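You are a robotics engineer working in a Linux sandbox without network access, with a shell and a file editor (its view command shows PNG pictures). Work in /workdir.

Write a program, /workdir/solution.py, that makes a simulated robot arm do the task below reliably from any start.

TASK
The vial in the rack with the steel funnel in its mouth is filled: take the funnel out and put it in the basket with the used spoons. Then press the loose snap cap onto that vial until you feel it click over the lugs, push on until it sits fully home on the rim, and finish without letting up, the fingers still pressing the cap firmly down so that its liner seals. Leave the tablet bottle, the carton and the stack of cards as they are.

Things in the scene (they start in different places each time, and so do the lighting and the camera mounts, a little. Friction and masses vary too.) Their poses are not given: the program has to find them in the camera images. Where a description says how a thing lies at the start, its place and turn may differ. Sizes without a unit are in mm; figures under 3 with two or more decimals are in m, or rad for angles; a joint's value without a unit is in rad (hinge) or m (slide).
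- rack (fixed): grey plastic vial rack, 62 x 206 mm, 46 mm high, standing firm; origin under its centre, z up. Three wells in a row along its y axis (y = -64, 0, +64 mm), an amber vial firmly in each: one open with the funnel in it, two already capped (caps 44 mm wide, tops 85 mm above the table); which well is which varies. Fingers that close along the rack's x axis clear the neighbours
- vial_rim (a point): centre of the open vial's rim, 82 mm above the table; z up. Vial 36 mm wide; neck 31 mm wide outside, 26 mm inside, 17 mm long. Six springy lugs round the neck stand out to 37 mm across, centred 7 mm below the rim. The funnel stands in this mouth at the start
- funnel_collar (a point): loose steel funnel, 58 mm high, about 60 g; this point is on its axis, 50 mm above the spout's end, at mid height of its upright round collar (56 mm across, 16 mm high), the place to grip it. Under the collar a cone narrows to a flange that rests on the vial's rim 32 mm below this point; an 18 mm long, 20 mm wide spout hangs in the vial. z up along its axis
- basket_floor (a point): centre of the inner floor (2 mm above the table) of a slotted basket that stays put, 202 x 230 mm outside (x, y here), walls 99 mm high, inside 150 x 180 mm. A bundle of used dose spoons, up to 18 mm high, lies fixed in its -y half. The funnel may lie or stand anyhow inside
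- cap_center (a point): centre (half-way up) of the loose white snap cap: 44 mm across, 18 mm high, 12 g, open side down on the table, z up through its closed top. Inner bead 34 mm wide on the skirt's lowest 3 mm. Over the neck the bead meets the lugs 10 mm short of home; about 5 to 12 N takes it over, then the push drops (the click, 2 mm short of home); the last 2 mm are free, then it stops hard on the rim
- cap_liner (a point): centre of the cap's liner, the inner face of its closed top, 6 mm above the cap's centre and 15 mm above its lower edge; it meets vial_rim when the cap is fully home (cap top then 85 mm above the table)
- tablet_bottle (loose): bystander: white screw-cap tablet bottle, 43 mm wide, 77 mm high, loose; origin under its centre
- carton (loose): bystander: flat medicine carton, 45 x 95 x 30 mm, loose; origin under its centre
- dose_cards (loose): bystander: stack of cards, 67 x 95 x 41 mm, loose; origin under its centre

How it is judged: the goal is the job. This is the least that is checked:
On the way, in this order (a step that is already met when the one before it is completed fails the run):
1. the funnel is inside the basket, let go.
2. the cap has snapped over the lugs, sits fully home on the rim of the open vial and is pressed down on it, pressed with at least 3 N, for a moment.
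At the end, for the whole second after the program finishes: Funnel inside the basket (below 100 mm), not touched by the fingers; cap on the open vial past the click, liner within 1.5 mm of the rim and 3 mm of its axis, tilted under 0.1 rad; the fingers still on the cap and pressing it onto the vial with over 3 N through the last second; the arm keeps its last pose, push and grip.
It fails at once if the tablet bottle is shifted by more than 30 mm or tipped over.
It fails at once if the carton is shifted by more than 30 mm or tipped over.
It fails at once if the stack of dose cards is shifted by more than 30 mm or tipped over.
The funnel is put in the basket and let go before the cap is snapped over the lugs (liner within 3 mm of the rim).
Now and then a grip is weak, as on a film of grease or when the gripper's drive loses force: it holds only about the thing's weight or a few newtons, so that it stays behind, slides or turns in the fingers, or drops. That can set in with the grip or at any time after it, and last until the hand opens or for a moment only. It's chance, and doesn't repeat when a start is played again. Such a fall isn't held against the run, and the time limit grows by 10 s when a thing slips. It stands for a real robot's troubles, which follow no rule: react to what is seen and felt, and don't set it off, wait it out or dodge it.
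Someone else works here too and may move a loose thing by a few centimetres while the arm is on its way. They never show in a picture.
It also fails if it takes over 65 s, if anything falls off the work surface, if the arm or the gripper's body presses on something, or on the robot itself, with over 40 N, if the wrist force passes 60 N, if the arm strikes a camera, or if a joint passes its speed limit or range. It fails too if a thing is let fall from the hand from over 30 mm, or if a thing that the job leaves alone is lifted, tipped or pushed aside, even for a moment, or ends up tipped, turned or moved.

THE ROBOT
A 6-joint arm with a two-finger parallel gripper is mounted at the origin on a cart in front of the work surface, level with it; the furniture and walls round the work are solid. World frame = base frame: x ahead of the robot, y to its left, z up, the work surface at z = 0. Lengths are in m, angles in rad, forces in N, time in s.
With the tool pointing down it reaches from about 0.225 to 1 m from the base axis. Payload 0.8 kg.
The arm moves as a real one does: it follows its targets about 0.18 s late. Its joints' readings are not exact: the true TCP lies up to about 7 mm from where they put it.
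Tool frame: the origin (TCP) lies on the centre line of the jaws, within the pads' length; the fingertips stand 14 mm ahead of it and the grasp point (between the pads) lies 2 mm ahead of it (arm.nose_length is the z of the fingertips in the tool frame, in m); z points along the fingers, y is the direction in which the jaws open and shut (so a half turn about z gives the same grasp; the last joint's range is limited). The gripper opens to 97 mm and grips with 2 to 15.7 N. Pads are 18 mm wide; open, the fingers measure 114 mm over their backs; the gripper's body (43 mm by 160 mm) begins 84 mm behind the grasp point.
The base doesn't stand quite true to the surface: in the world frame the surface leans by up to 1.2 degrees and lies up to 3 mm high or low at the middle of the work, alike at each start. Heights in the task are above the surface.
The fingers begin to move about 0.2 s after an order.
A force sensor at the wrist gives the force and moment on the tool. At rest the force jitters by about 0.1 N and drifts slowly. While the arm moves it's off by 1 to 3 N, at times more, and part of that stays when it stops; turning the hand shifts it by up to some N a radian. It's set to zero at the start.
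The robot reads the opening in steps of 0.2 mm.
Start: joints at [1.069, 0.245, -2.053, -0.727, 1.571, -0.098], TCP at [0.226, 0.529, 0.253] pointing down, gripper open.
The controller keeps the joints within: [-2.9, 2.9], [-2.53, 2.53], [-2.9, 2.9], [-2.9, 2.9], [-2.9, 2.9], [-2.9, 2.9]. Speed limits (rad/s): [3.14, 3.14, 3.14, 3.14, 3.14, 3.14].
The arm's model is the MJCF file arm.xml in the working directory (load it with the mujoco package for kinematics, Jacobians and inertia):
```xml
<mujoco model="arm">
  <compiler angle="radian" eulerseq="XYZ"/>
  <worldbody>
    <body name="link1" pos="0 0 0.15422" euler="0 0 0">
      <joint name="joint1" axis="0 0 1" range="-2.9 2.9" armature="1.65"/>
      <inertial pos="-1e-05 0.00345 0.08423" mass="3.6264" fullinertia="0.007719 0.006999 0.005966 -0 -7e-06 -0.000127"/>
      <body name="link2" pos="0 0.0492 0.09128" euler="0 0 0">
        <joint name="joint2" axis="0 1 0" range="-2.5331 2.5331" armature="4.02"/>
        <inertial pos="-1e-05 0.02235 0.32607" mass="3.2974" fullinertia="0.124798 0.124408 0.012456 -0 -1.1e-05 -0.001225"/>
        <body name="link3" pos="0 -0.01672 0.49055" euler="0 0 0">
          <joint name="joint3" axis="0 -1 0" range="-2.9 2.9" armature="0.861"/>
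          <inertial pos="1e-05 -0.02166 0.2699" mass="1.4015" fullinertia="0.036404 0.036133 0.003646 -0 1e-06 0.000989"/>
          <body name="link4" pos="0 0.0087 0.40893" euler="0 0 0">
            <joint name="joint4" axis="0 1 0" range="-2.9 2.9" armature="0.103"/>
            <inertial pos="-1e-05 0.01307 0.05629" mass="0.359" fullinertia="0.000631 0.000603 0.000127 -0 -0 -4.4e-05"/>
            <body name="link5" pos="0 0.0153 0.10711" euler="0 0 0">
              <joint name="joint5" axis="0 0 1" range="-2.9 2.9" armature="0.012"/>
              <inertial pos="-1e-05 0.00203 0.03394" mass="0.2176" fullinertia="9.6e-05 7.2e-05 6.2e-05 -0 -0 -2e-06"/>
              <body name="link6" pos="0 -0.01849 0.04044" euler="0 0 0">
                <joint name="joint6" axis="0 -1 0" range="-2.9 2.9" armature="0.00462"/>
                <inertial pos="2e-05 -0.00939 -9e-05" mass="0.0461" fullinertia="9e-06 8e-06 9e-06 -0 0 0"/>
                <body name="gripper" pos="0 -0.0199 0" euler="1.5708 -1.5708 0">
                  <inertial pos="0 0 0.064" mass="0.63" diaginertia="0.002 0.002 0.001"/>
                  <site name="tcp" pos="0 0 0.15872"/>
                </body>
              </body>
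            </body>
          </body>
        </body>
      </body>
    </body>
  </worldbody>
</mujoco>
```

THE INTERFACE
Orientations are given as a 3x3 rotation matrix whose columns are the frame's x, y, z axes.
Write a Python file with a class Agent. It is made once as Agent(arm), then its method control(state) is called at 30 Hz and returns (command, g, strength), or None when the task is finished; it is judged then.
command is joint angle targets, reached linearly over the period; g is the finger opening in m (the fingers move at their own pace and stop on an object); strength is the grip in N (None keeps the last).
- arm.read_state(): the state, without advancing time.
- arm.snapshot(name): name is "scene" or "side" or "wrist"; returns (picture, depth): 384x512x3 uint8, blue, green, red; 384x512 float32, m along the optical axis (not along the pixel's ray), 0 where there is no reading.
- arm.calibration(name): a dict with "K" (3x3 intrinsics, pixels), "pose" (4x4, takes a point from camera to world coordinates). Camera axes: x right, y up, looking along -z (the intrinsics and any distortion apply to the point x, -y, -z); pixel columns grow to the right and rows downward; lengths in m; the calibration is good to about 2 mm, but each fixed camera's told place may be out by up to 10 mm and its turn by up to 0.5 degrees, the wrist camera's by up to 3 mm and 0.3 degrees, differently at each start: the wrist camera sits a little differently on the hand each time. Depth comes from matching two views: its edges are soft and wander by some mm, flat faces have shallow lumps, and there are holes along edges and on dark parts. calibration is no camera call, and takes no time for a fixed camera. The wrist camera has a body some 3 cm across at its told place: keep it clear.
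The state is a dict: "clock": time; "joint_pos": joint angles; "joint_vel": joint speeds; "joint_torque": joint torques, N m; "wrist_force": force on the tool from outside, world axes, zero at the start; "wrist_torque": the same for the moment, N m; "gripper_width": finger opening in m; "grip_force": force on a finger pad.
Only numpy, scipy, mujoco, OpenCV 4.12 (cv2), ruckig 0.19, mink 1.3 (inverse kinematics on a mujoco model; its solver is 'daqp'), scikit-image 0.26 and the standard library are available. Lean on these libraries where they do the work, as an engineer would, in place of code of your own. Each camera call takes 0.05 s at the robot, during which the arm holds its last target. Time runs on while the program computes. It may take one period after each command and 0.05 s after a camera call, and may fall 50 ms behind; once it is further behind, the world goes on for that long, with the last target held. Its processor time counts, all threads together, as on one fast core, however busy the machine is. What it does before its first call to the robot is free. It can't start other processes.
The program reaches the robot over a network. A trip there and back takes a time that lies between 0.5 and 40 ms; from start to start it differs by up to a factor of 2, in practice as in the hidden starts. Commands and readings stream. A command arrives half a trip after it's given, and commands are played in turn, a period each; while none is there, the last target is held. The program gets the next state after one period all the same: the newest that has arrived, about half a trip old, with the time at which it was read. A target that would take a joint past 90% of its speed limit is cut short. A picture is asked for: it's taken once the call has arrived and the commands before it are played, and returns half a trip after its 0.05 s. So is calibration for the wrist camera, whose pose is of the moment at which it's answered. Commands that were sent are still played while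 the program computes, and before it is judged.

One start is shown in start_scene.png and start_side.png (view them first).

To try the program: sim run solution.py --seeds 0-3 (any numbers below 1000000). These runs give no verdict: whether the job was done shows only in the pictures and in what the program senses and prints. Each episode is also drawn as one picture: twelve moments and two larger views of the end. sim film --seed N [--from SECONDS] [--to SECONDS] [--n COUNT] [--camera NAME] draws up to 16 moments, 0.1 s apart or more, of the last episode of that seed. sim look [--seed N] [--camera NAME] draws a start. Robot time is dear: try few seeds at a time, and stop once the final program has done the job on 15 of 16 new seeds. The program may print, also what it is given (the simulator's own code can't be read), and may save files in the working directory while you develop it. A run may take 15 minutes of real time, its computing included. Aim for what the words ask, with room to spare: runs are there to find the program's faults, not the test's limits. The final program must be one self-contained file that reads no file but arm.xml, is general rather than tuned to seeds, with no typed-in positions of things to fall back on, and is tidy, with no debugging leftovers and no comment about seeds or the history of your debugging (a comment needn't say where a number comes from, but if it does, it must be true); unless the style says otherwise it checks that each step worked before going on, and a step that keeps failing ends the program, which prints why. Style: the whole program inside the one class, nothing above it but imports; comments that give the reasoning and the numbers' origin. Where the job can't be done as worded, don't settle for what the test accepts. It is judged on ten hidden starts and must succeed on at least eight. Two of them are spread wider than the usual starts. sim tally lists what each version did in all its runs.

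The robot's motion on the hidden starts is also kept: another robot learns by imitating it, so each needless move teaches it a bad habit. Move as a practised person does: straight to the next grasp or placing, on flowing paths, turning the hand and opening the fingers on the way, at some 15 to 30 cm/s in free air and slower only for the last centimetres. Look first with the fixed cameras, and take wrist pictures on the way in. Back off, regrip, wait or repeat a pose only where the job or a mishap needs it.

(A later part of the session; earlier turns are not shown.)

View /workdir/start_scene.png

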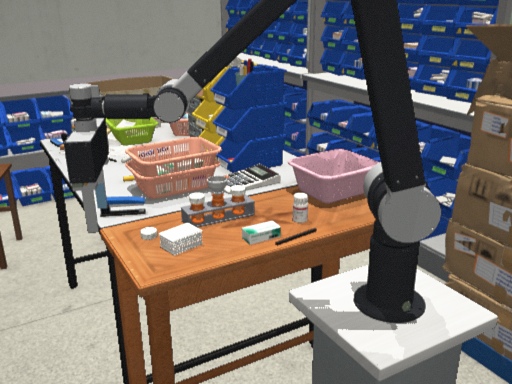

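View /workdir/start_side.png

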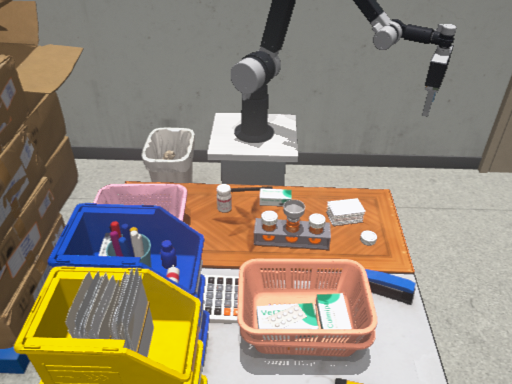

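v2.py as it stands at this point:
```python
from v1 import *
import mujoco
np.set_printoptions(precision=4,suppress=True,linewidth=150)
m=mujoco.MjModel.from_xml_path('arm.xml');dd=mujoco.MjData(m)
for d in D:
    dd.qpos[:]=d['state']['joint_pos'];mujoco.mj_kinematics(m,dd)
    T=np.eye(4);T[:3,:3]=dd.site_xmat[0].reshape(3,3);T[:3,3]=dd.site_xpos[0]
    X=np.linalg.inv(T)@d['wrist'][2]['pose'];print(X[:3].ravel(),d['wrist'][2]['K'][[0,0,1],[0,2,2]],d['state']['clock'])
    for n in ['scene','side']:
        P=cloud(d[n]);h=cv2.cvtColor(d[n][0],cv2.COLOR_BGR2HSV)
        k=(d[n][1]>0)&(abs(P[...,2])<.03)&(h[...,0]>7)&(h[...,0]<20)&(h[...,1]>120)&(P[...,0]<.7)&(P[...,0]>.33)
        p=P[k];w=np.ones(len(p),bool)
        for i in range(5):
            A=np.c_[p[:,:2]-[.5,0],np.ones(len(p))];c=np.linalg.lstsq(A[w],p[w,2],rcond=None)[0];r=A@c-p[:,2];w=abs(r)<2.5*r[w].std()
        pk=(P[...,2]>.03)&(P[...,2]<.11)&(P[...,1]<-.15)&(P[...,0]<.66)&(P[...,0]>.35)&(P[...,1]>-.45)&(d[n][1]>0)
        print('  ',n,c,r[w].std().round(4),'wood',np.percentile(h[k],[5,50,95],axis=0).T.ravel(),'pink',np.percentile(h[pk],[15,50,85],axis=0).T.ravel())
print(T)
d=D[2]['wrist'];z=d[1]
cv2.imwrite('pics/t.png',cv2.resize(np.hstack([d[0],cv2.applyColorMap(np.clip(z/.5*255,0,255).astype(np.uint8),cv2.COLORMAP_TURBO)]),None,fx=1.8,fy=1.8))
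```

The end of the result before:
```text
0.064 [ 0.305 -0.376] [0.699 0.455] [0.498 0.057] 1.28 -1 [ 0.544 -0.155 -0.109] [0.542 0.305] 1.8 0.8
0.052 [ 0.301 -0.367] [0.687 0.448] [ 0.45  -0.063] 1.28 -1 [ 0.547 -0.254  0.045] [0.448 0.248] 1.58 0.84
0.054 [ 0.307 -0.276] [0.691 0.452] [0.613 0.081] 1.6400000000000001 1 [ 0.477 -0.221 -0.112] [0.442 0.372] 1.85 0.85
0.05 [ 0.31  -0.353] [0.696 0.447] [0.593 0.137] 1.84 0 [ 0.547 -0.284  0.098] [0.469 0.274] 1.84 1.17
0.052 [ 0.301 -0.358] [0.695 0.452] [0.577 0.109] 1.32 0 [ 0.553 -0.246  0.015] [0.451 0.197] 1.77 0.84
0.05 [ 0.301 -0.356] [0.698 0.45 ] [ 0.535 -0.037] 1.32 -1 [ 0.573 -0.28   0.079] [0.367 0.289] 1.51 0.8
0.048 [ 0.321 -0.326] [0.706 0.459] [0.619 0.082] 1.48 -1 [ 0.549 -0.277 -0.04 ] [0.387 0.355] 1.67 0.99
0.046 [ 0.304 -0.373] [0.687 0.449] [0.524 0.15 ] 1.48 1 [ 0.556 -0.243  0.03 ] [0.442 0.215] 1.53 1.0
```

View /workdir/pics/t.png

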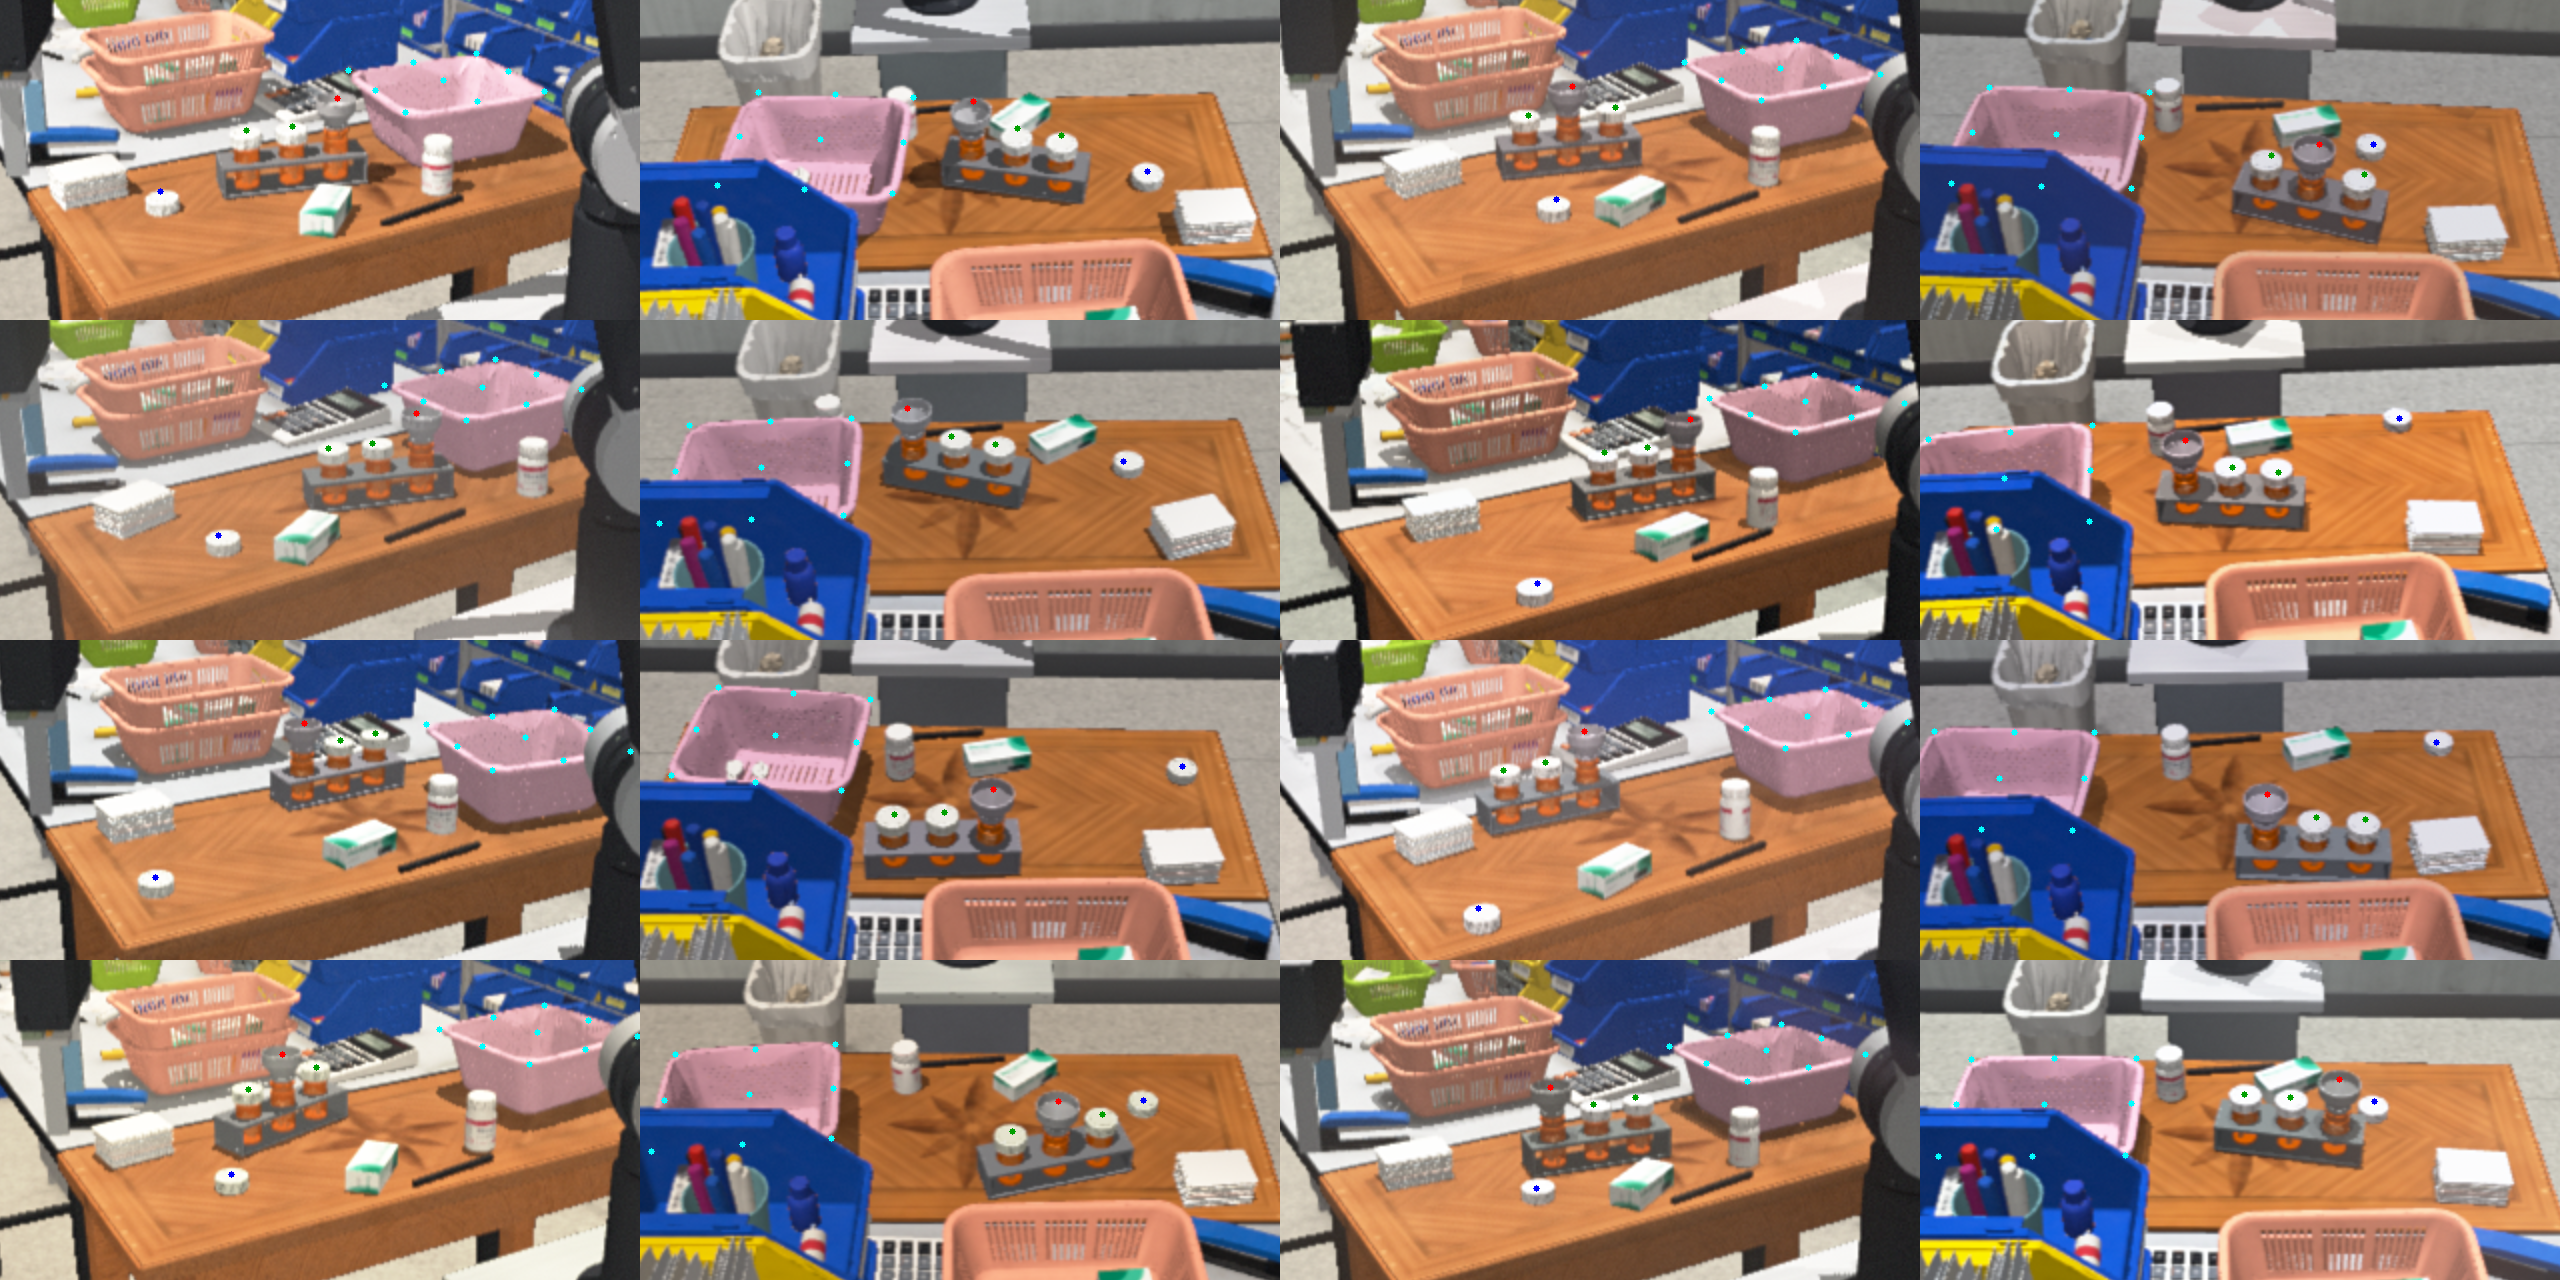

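```bash
cd /workdir; cp base.py ex.py; cat >> ex.py <<'E'

    def wait(self, t):
        end = self.t + t
        while self.t < end: yield
    def settle(self, t=0.4):
        while self.legs: yield
        yield from self.wait(t)
    def shot(self, tag):
        s0 = self.arm.read_state()
        p, d = self.arm.snapshot("wrist"); s = self.arm.read_state()
        self.shots.append((tag, p, d, s0, s, self.state))
        return self.view(p, d, self.K, self.fk(s["joint_pos"]) @ self.mount)
    def job(self):
        import pickle, os
        self.shots = []; log = []
        for _ in self.job2():
            log.append((self.t, self.target(), self.state, self.opening)); yield
        pickle.dump((self.shots, log, self.mount, self.K, self.funnel, self.rack_yaw, self.well, self.cap), open(f"data/e{int(self.funnel[0]*1000)}.pkl", "wb"))
    def job2(self):
        V = [self.view(*self.arm.snapshot(n), **self.arm.calibration(n)) for n in ("scene", "side")]
        self.survey(V); yaw = self.rack_yaw
        self.move([*self.funnel, .20, yaw])
        yield from self.wait(1.4)
        for i in range(4):
            self.shot("mv"); yield from self.wait(.25)
        yield from self.settle()
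        v = self.shot("above")
        def ring(v):
            p = v.xyz[v.plain & (np.linalg.norm(v.xyz[..., :2] - self.funnel, axis=2) < .045) & (v.xyz[..., 2] > .1)& (v.xyz[..., 2] < .14)]
            top = np.percentile(p[:, 2], 95); p = p[p[:, 2] > top - .005]
            return least_squares(lambda c: np.linalg.norm(p[:, :2] - c, axis=1) - .027, self.funnel, loss="soft_l1", f_scale=.001).x, top
        c, top = ring(v); print(c, top, self.funnel)
        self.move([*c, .16, yaw]); yield from self.settle(); self.shot("above2")
        self.move([*c, top - .004, yaw], .1); yield from self.settle(); self.shot("around")
        self.opening = 0.04; yield from self.wait(1.2); self.shot("held")
        self.move([*c, top + .06, yaw], .15); yield from self.settle(); self.shot("lifted")
        b = self.basket[:2] + [0, .025]
        self.move([*b, top + .06, yaw]); yield from self.settle(); self.shot("basket")
        self.move([*b, top - .04, yaw]); yield from self.settle()
        f0 = self.state["wrist_force"][2]
        self.move([*b, top - .085, yaw], .02)
        while self.legs:
            yield
            if self.state["wrist_force"][2] - f0 > 2: self.goal = self.target(); self.legs = []
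        yield from self.wait(.4); self.shot("down"); self.opening = .08; yield from self.wait(1); self.shot("let go")
        self.move([*b, .16, yaw]); yield from self.settle(); self.shot("left")
        self.move([*c, .14, yaw]); yield from self.settle(); self.shot("vial")
        self.move([*self.cap, .12, yaw]); yield from self.settle(); v = self.shot("cap")
        near = np.linalg.norm(v.xyz[..., :2] - self.cap, axis=2) < .04
        p = v.xyz[near & v.plain & (v.xyz[..., 2] < .04)]; ct = np.percentile(p[:, 2], 70); k = p[p[:, 2] > ct - .002][:, :2].mean(0); print(k, ct)
        self.move([*k, .06, yaw]); yield from self.settle(); self.shot("cap2")
        self.move([*k, ct, yaw], .1); yield from self.settle(); self.shot("cap3")
        self.opening = .03; yield from self.wait(1.2); self.shot("capheld")
        self.move([*k, .14, yaw]); yield from self.settle()
        self.move([*c, .14, yaw]); yield from self.settle(); self.shot("over")
        self.move([*c, top - .010, yaw]); yield from self.settle(); self.shot("over2")
        f0 = self.state["wrist_force"][2]
        self.move([*c, top - .05, yaw], .008)
        while self.legs:
            yield
            if self.state["wrist_force"][2] - f0 > 17: self.goal = self.target(); self.legs = []
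        yield from self.wait(2); self.shot("end")
E
sim run ex.py --seeds 0; ls data pics
```

```text
seed 0: ran (37.41 s, 0.15 s of it while the program computed)
  peaks (forces smoothed over 0.04 s; joint_speed as a share of its limit): {'wrist_N': 27.28, 'joint_speed': 0.22}
  printed:
    [ 0.45059339 -0.06260678] 0.12024961 [ 0.44732145 -0.06171446]
    [0.4433051  0.24843279] 0.015628662
seed 0 drawn, picture: /workdir/pics/film_9_0.png
1 run
data:
e447.pkl
s00.pkl
s01.pkl
s02.pkl
s03.pkl
s04.pkl
s05.pkl
s06.pkl
s07.pkl

pics:
film_9_0.png
scene.png
side.png
t.png
top.png
wrist.png
```

```bash
cd /workdir; cat > v4.py <<'E'
import pickle,numpy as np,cv2,mujoco
np.set_printoptions(precision=2,suppress=True,linewidth=150)
shots,log,mount,K,*_=pickle.load(open('data/e447.pkl','rb'))
ims=[cv2.putText(s[1].copy(),s[0],(5,20),0,.7,(0,255,0),2) for s in shots]
while len(ims)%4: ims.append(ims[0]*0)
cv2.imwrite('pics/t.png',np.vstack([np.hstack(ims[i:i+4]) for i in range(0,len(ims),4)]))
for s in shots[:6]: print(s[0],s[5]['clock'],s[3]['clock'],s[4]['clock'])
m=mujoco.MjModel.from_xml_path('arm.xml');d=mujoco.MjData(m)
def fk(q): d.qpos[:]=q;mujoco.mj_kinematics(m,d);return d.site_xpos[0].copy()
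L=np.array([np.r_[s['clock'],p[:3]*1e3,fk(s['joint_pos'])*1e3,s['wrist_force'],s['wrist_torque']*1e3,s['gripper_width']*1e3,s['grip_force']] for t,p,s,o in log])
np.save('L.npy',L)
for r in L[:-190:12]: print(r[0].round(2),r[1:4],r[4:7]-r[1:4],r[7:10],r[13:])
for r in L[-190::3]: print(r[0].round(2),r[3:7],r[7:10],r[10:13],r[13:])
E
python v4.py
```

View /workdir/pics/t.png

View /workdir/pics/film_9_0.png

```text
mv 1.6667 1.6667 1.7417
mv 2.0083 2.0083 2.0833
mv 2.35 2.35 2.425
mv 2.6917 2.6917 2.7667
above 3.8333 3.8333 3.9083
above2 5.0417 5.0417 5.1167
0.04 [225.7  528.31 251.75] [-0.02 -0.   -0.  ] [ 0.11 -0.07  0.03] [96.49  0.  ]
0.67 [238.76 493.56 248.7 ] [-11.1   29.03   1.06] [-0.44  0.96  0.28] [96.49  0.  ]
1.07 [277.22 391.16 239.72] [-19.17  52.22   4.18] [-0.45  1.8  -0.06] [96.49  0.  ]
1.47 [316.47 286.66 230.55] [-19.16  52.71   4.44] [ 0.04  0.02 -0.54] [96.49  0.  ]
1.94 [355.72 182.17 221.39] [-17.4   47.2    4.04] [ 1.08  0.51 -0.4 ] [96.49  0.  ]
2.49 [394.97  77.67 212.22] [-12.6   35.52   6.53] [-0.92 -0.65 -0.92] [96.49  0.  ]
2.97 [433.56 -25.06 203.21] [-21.78  46.12   4.03] [0.18 1.06 0.58] [96.49  0.  ]
3.37 [447.32 -61.71 200.  ] [-7.35 10.16  1.1 ] [-0.44 -1.25 -0.36] [96.49  0.  ]
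3.77 [447.32 -61.71 200.  ] [-0.61  0.52  0.06] [-0.41  0.18 -0.41] [96.49  0.  ]
4.24 [448.87 -62.14 181.06] [ 0.42 -0.02 17.21] [-0.09 -0.21  0.49] [96.49  0.  ]
4.64 [450.59 -62.61 160.  ] [ 2.21 -0.66  5.16] [ 0.14  0.11 -0.61] [96.49  0.  ]
5.04 [450.59 -62.61 160.  ] [ 0.45 -0.17  0.61] [-0.4  -0.05 -0.31] [96.49  0.  ]
5.52 [450.59 -62.61 135.81] [ 0.53 -0.18 17.78] [-0.78 -0.65  0.91] [96.49  0.  ]
5.92 [450.59 -62.61 116.25] [-0.54  0.12  3.17] [ 0.1  -0.48  0.06] [96.49  0.  ]
6.32 [450.59 -62.61 116.25] [ 0.14 -0.09  0.36] [-0.19  0.23 -0.29] [96.49  0.  ]
6.79 [450.59 -62.61 116.25] [ 0.02 -0.04  0.02] [-0.16  0.37 -0.26] [76.86  0.  ]
7.19 [450.59 -62.61 116.25] [-0.   -0.05 -0.01] [-0.17  0.37 -0.09] [54.81 15.7 ]
7.59 [450.59 -62.61 116.25] [-0.02 -0.05 -0.01] [-0.23  0.33 -0.26] [54.51  5.14]
8.07 [450.59 -62.61 142.21] [ -2.71   0.73 -25.42] [ 1.83  0.59 -3.42] [54.51 15.7 ]
8.47 [450.59 -62.61 180.18] [ -4.39   1.14 -16.51] [-0.75 -0.22 -0.73] [54.51 15.7 ]
8.87 [450.59 -62.61 180.25] [-1.02  0.22 -1.58] [-0.43  0.26 -1.2 ] [54.51 15.7 ]
9.34 [462.2  -82.59 180.25] [-9.95 17.61  1.09] [ 0.09  0.77 -1.14] [54.51 15.7 ]
9.74 [ 515.02 -173.52  180.25] [-26.62  47.55   2.09] [-0.07  0.12 -1.02] [54.51 15.7 ]
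10.14 [ 546.68 -228.03  180.25] [-9.29 16.61  2.  ] [ 0.55  0.58 -2.13] [54.51 15.7 ]
10.54 [ 547.04 -228.65  180.25] [-0.32  0.48  0.31] [-0.17  0.33 -0.84] [54.51 15.7 ]
11.02 [ 547.04 -228.65  171.81] [-0.08  0.1   8.02] [-0.1   0.17 -0.61] [54.51 15.7 ]
11.42 [ 547.04 -228.65   97.8 ] [ 3.77 -2.   41.27] [-0.29 -1.42 -2.57] [54.51 15.7 ]
11.82 [ 547.04 -228.65   80.25] [ 1.46 -0.84  3.1 ] [-0.51 -0.15 -1.15] [54.51 15.7 ]
12.22 [ 547.04 -228.65   80.22] [ 0.36 -0.26  0.66] [ 0.01  0.08 -1.02] [54.51 15.7 ]
12.62 [ 547.04 -228.65   73.  ] [ 0.04 -0.1   3.95] [-0.26  0.48 -0.53] [54.51 15.7 ]
13.02 [ 547.04 -228.65   65.  ] [-0.02 -0.05  3.91] [ 0.26 -0.55 -0.95] [54.51 15.7 ]
13.42 [ 547.04 -228.65   57.  ] [-0.02 -0.06  3.96] [-0.55  0.53 -0.64] [54.51 15.7 ]
13.82 [ 547.04 -228.65   49.66] [ 0.82 -0.5   4.5 ] [-2.32  0.87 10.9 ] [54.51 15.7 ]
14.22 [ 547.04 -228.65   49.66] [ 2.2  -1.22  4.45] [-5.33  2.92 21.63] [54.51 15.7 ]
14.69 [ 547.04 -228.65   49.66] [ 0.34 -0.26  0.27] [-0.27  0.28 -0.66] [73.99  0.  ]
15.09 [ 547.04 -228.65   49.66] [-0.14  0.   -0.41] [-0.3   0.22 -0.2 ] [80.03  0.  ]
15.57 [ 547.04 -228.65   52.75] [-0.28  0.08 -3.62] [-0.16 -0.06 -0.22] [80.03  0.  ]
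15.97 [ 547.04 -228.65  123.15] [ -3.06   1.58 -46.66] [-0.03  0.74 -1.06] [80.03  0.  ]
16.37 [ 547.04 -228.65  160.  ] [ -3.27   1.68 -12.57] [-0.51 -1.07 -0.01] [80.03  0.  ]
16.77 [ 547.04 -228.65  160.  ] [-0.7   0.3  -1.36] [-0.49  0.34 -0.43] [80.03  0.  ]
17.24 [ 535.49 -208.77  157.61] [ 11.5  -19.92   3.75] [-0.12 -0.92 -0.06] [80.03  0.  ]
17.64 [ 482.96 -118.32  146.71] [ 28.92 -49.36   6.88] [ 1.15  1.39 -1.23] [80.03  0.  ]
18.04 [450.99 -63.29 140.08] [ 11.68 -19.26   3.21] [-0.64  0.44  0.18] [80.03  0.  ]
18.44 [450.59 -62.61 140.  ] [ 0.61 -0.71  0.19] [-0.35 -0.19  0.04] [80.03  0.  ]
18.92 [450.44 -50.19 139.2 ] [  0.22 -11.46   0.75] [ 0.34 -0.39  0.  ] [80.03  0.  ]
19.32 [449.21  46.83 132.98] [  1.67 -53.55   5.68] [-0.85 -1.12 -0.55] [80.03  0.  ]
19.72 [447.79 158.59 125.82] [ -3.13 -56.57   5.25] [-1.45 -0.3  -0.32] [80.03  0.  ]
20.12 [446.71 243.99 120.34] [ -2.49 -35.14   4.7 ] [ 0.53 -0.25 -0.37] [80.03  0.  ]
20.52 [446.64 249.28 120.  ] [-0.98 -1.39  0.8 ] [-0.17 -0.01 -0.17] [80.03  0.  ]
20.99 [446.35 249.21 114.68] [ 0.21 -0.11  5.15] [-0.13 -0.08  0.06] [80.03  0.  ]
21.39 [443.53 248.49  64.11] [ 5.63  2.16 26.07] [-0.68  0.71 -0.45] [80.03  0.  ]
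21.79 [443.31 248.43  60.  ] [1.21 0.48 1.04] [-0.06  0.77 -0.02] [80.03  0.  ]
22.27 [443.31 248.43  54.76] [0.18 0.1  5.31] [-0.25  0.46  0.21] [80.03  0.  ]
22.67 [443.31 248.43  18.36] [-0.26 -0.07 16.71] [-0.05  0.12  0.08] [80.03  0.  ]
23.07 [443.31 248.43  15.63] [-1.93 -0.79 -0.31] [-0.47 -0.28  0.38] [80.03  0.  ]
23.54 [443.31 248.43  15.63] [-0.35 -0.14 -0.02] [-0.23  0.21  0.07] [79.73  0.  ]
23.94 [443.31 248.43  15.63] [-0.07 -0.02 -0.02] [-0.22 -0.09  0.02] [43.79 15.7 ]
24.34 [443.31 248.43  15.63] [-0.02  0.01 -0.01] [-0.31 -0.27 -0.17] [43.79 15.7 ]
24.82 [443.31 248.43  24.07] [-0.   -0.02 -8.45] [-0.38 -0.15 -0.2 ] [43.79 15.7 ]
25.22 [443.31 248.43 107.52] [  0.21   0.11 -48.72] [ 0.77 -1.02  0.71] [43.94  6.09]
25.62 [443.31 248.43 140.  ] [ 0.16  0.09 -8.27] [ 0.09 -0.23  0.1 ] [43.94  5.57]
26.02 [443.31 248.43 140.  ] [-0.3  -0.1  -0.98] [-0.4   0.09  0.3 ] [43.94  5.57]
26.42 [444.18 211.19 140.  ] [ 1.27 32.91  1.8 ] [0.27 0.03 0.09] [43.94  5.57]
26.82 [446.75 101.47 140.  ] [ 0.93 57.2   1.19] [-2.67 -0.21 -0.32] [43.94  5.57]
27.22 [449.36 -10.03 140.  ] [ 1.34 56.88  1.22] [-0.53  0.06 -0.34] [43.94  5.57]
27.62 [450.59 -62.45 140.  ] [-1.24 16.3   1.23] [-0.11  0.11  0.36] [43.94  5.57]
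28.02 [450.59 -62.61 140.  ] [-0.15  0.66  0.99] [-0.37  0.35 -0.17] [43.94  5.57]
28.49 [450.59 -62.61 122.88] [ 0.96 -0.19 14.65] [-0.25 -0.17 -0.31] [43.94  5.57]
28.89 [450.59 -62.61 110.25] [ 0.55 -0.2   1.34] [-0.59 -0.05 -0.24] [43.94  5.57]
29.38 [450.59 -62.61 109.81] [ 0.18 -0.08  0.81] [-0.35 -0.12 -0.08] [43.94  5.57]
29.61 [107.94 450.62 -62.67 109.41] [-0.64  0.48 -0.58] [ 7.55 16.84 -3.9 ] [43.94  5.57]
29.71 [107.14 450.59 -62.66 108.61] [-0.06  0.11 -0.68] [4.76 6.3  3.06] [43.94  5.57]
29.81 [106.34 450.56 -62.64 107.83] [-0.28  0.71 -0.2 ] [19.41 14.85 -8.07] [43.94  5.57]
29.91 [105.54 450.56 -62.66 107.05] [-0.18  0.54 -0.55] [11.64 20.   -2.81] [43.94  5.57]
30.01 [104.74 450.57 -62.65 106.28] [-0.16  0.4  -0.31] [12.11 13.43 -0.04] [43.94  5.57]
30.11 [103.94 450.59 -62.66 105.51] [-0.4  -0.    0.03] [ 8.44 10.18 -2.8 ] [43.94  5.57]
30.21 [103.14 450.6  -62.65 104.73] [-0.21  0.04  0.05] [ 5.6  13.59 -6.35] [43.94  5.57]
30.31 [102.34 450.57 -62.63 103.91] [0.06 0.31 0.01] [ 6.28 10.6  -3.38] [43.94  5.57]
30.41 [101.54 450.6  -62.67 103.12] [ 0.32  0.14 -0.2 ] [ 7.91 -1.5  -4.07] [43.94  5.57]
30.51 [100.74 450.59 -62.64 102.33] [ 0.07  0.17 -0.25] [10.48 -0.71 -2.96] [43.94  5.57]
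30.61 [ 99.94 450.6  -62.65 101.51] [ 0.05  0.03 -0.13] [ 7.42 -3.47  2.83] [43.94  5.57]
30.71 [ 99.14 450.59 -62.66 100.73] [-0.3   0.27  0.12] [16.91  6.97 -1.87] [43.94  5.57]
30.81 [ 98.34 450.62 -62.65  99.94] [-0.21  0.26  0.2 ] [17.66  0.85 -5.09] [43.94  5.57]
30.91 [ 97.54 450.61 -62.66  99.13] [-0.26 -0.05  0.37] [10.83 14.51 -1.13] [43.94  5.57]
31.01 [ 96.74 450.58 -62.64  98.31] [-0.21  0.19  0.04] [ 0.46  9.76 -4.83] [43.94  5.57]
31.11 [ 95.94 450.57 -62.64  97.52] [-0.31 -0.07 -0.01] [ 0.24 21.91  2.47] [43.94  5.57]
31.21 [ 95.14 450.59 -62.64  96.73] [-0.05  0.12  0.11] [ 6.84 13.56 -4.03] [43.94  5.57]
31.31 [ 94.34 450.57 -62.63  95.92] [ 0.25  0.32 -0.43] [ 4.16  0.53 -1.26] [43.94  5.57]
31.41 [ 93.54 450.6  -62.64  95.13] [-0.01  0.08  0.01] [13.36  3.29 -0.6 ] [43.94  5.57]
31.51 [ 92.74 450.64 -62.65  94.35] [-0.52  0.24  0.71] [15.66 58.43 -1.12] [43.94  5.57]
31.61 [ 91.94 450.63 -62.65  93.57] [-0.53  0.17  0.65] [17.9  62.37 -3.62] [43.94  5.57]
31.71 [ 91.14 450.62 -62.63  92.78] [-0.58  0.31  0.48] [19.97 51.99 -1.74] [43.94  5.57]
31.81 [ 90.34 450.61 -62.65  91.96] [-0.32  0.2   0.79] [21.57 48.97  0.36] [43.94  5.57]
31.91 [ 89.54 450.6  -62.64  91.13] [-0.14  0.03  0.42] [15.92 45.9   1.09] [43.94  5.57]
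32.01 [ 88.74 450.6  -62.64  90.33] [-0.37  0.41  0.7 ] [25.2  41.47  0.28] [43.94  5.57]
32.11 [ 87.94 450.6  -62.64  89.52] [-0.24  0.34  0.56] [16.97 35.38 -5.11] [43.94  5.57]
32.21 [ 87.14 450.6  -62.66  88.73] [-0.31  0.13  0.55] [24.06 44.63 -1.75] [43.94  5.57]
32.31 [ 86.34 450.6  -62.65  87.93] [-0.    0.08  0.23] [25.99 51.45  1.59] [43.94  5.57]
32.41 [ 85.54 450.59 -62.65  87.12] [-0.37  0.66  0.59] [28.94 43.05 -3.61] [43.94  5.57]
32.51 [ 84.74 450.68 -62.67  86.48] [-2.18  0.8   4.53] [101.25 403.46   4.08] [43.79 15.7 ]
32.61 [ 83.94 450.97 -62.76  86.14] [-3.33  0.39  8.03] [157.42 618.79  20.92] [43.79 15.7 ]
32.71 [ 83.14 451.22 -62.78  85.64] [-3.59  1.19  9.46] [273.01 677.38 -11.01] [43.79 15.7 ]
32.81 [ 82.34 451.21 -62.74  84.77] [-2.61  1.42  5.68] [292.31 434.81  -3.06] [43.79 15.7 ]
32.91 [ 81.54 450.6  -62.58  83.28] [-0.39  1.19  0.53] [231.47  -1.47   7.17] [43.79 15.7 ]
33.01 [ 80.74 450.54 -62.52  82.15] [-0.22  1.38 -1.24] [242.87 -72.12  -1.62] [43.79 15.69]
33.11 [ 79.94 450.24 -62.43  80.94] [ 1.29  1.49 -3.98] [ 197.33 -240.33   15.28] [43.79 15.7 ]
33.21 [ 79.14 450.15 -62.28  80.01] [ 2.89  2.02 -6.41] [ 271.45 -443.68   -7.93] [43.79 15.7 ]
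33.31 [ 78.34 450.35 -62.34  79.45] [ 1.46  2.43 -4.31] [ 347.38 -227.79    5.96] [43.79 15.7 ]
33.41 [ 77.54 450.68 -62.52  79.1 ] [ 0.09  1.25 -1.95] [166.3    1.6    2.36] [43.79 15.7 ]
33.51 [ 76.74 451.03 -62.67  78.72] [-0.46  0.65 -0.31] [30.97 26.72  3.11] [43.79 15.7 ]
33.61 [ 75.94 451.16 -62.71  78.04] [ 0.04  0.36 -0.11] [ 8.37 10.82  8.42] [43.79 15.7 ]
33.71 [ 75.14 451.   -62.75  77.11] [-0.07  0.39 -0.13] [ 9.54  0.37 -2.6 ] [43.79 15.7 ]
33.81 [ 74.34 451.26 -62.88  76.78] [-2.27  0.97  9.57] [105.54 550.07  -2.45] [43.79 15.7 ]
33.91 [ 73.54 451.53 -62.92  76.72] [-6.6   2.11 18.32] [ 357.1  1350.15   14.39] [43.79 15.7 ]
34.01 [ 73.54 451.58 -62.91  76.52] [-6.08  2.41 19.29] [ 454.68 1275.01   16.97] [43.79 15.7 ]
34.11 [ 73.54 451.63 -62.89  76.25] [-9.59  3.54 25.58] [ 619.99 1903.77   12.81] [43.79 15.7 ]
34.21 [ 73.54 451.63 -62.92  76.27] [-9.54  3.48 25.28] [ 628.64 1912.87   21.71] [43.79 15.7 ]
34.31 [ 73.54 451.65 -62.9   76.25] [-9.59  3.51 25.31] [ 629.09 1911.06   17.23] [43.79 15.7 ]
34.41 [ 73.54 451.64 -62.9   76.25] [-9.55  3.52 25.43] [ 641.   1929.02   20.94] [43.79 15.7 ]
34.51 [ 73.54 451.63 -62.91  76.23] [-9.54  3.4  25.38] [ 632.59 1920.68   12.99] [43.79 15.7 ]
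34.61 [ 73.54 451.65 -62.91  76.24] [-9.64  3.45 25.46] [ 636.11 1927.97   15.35] [43.79 15.7 ]
34.71 [ 73.54 451.64 -62.88  76.25] [-9.55  3.45 25.44] [ 637.3  1923.26   13.6 ] [43.79 15.7 ]
34.81 [ 73.54 451.63 -62.89  76.23] [-9.49  3.48 25.45] [ 633.5  1921.78   12.97] [43.79 15.7 ]
34.91 [ 73.54 451.64 -62.89  76.25] [-9.54  3.49 25.46] [ 626.75 1927.58   16.89] [43.79 15.7 ]
35.01 [ 73.54 451.65 -62.91  76.26] [-9.53  3.45 25.42] [ 640.16 1925.77   21.21] [43.79 15.7 ]
35.11 [ 73.54 451.64 -62.9   76.25] [-9.46  3.51 25.38] [ 629.32 1915.91   18.29] [43.79 15.7 ]
35.21 [ 73.54 451.63 -62.89  76.24] [-9.59  3.52 25.43] [ 638.04 1919.     10.39] [43.79 15.7 ]
35.31 [ 73.54 451.66 -62.91  76.25] [-9.71  3.5  25.52] [ 631.48 1922.93    7.35] [43.79 15.7 ]
35.41 [ 73.54 451.62 -62.9   76.23] [-9.61  3.49 25.51] [ 631.8  1923.35   19.51] [43.79 15.7 ]
35.51 [ 73.54 451.64 -62.91  76.25] [-9.56  3.45 25.42] [ 635.5  1931.2    11.77] [43.79 15.7 ]
35.61 [ 73.54 451.64 -62.89  76.24] [-9.58  3.4  25.37] [ 626.66 1917.8    17.94] [43.79 15.7 ]
35.71 [ 73.54 451.65 -62.89  76.27] [-9.61  3.39 25.41] [ 638.14 1922.63   14.16] [43.79 15.7 ]
35.81 [ 73.54 451.65 -62.9   76.26] [-9.52  3.48 25.43] [ 629.94 1927.29   16.88] [43.79 15.7 ]
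35.91 [ 73.54 451.65 -62.9   76.25] [-9.64  3.36 25.4 ] [ 623.73 1934.62   20.27] [43.79 15.7 ]
```

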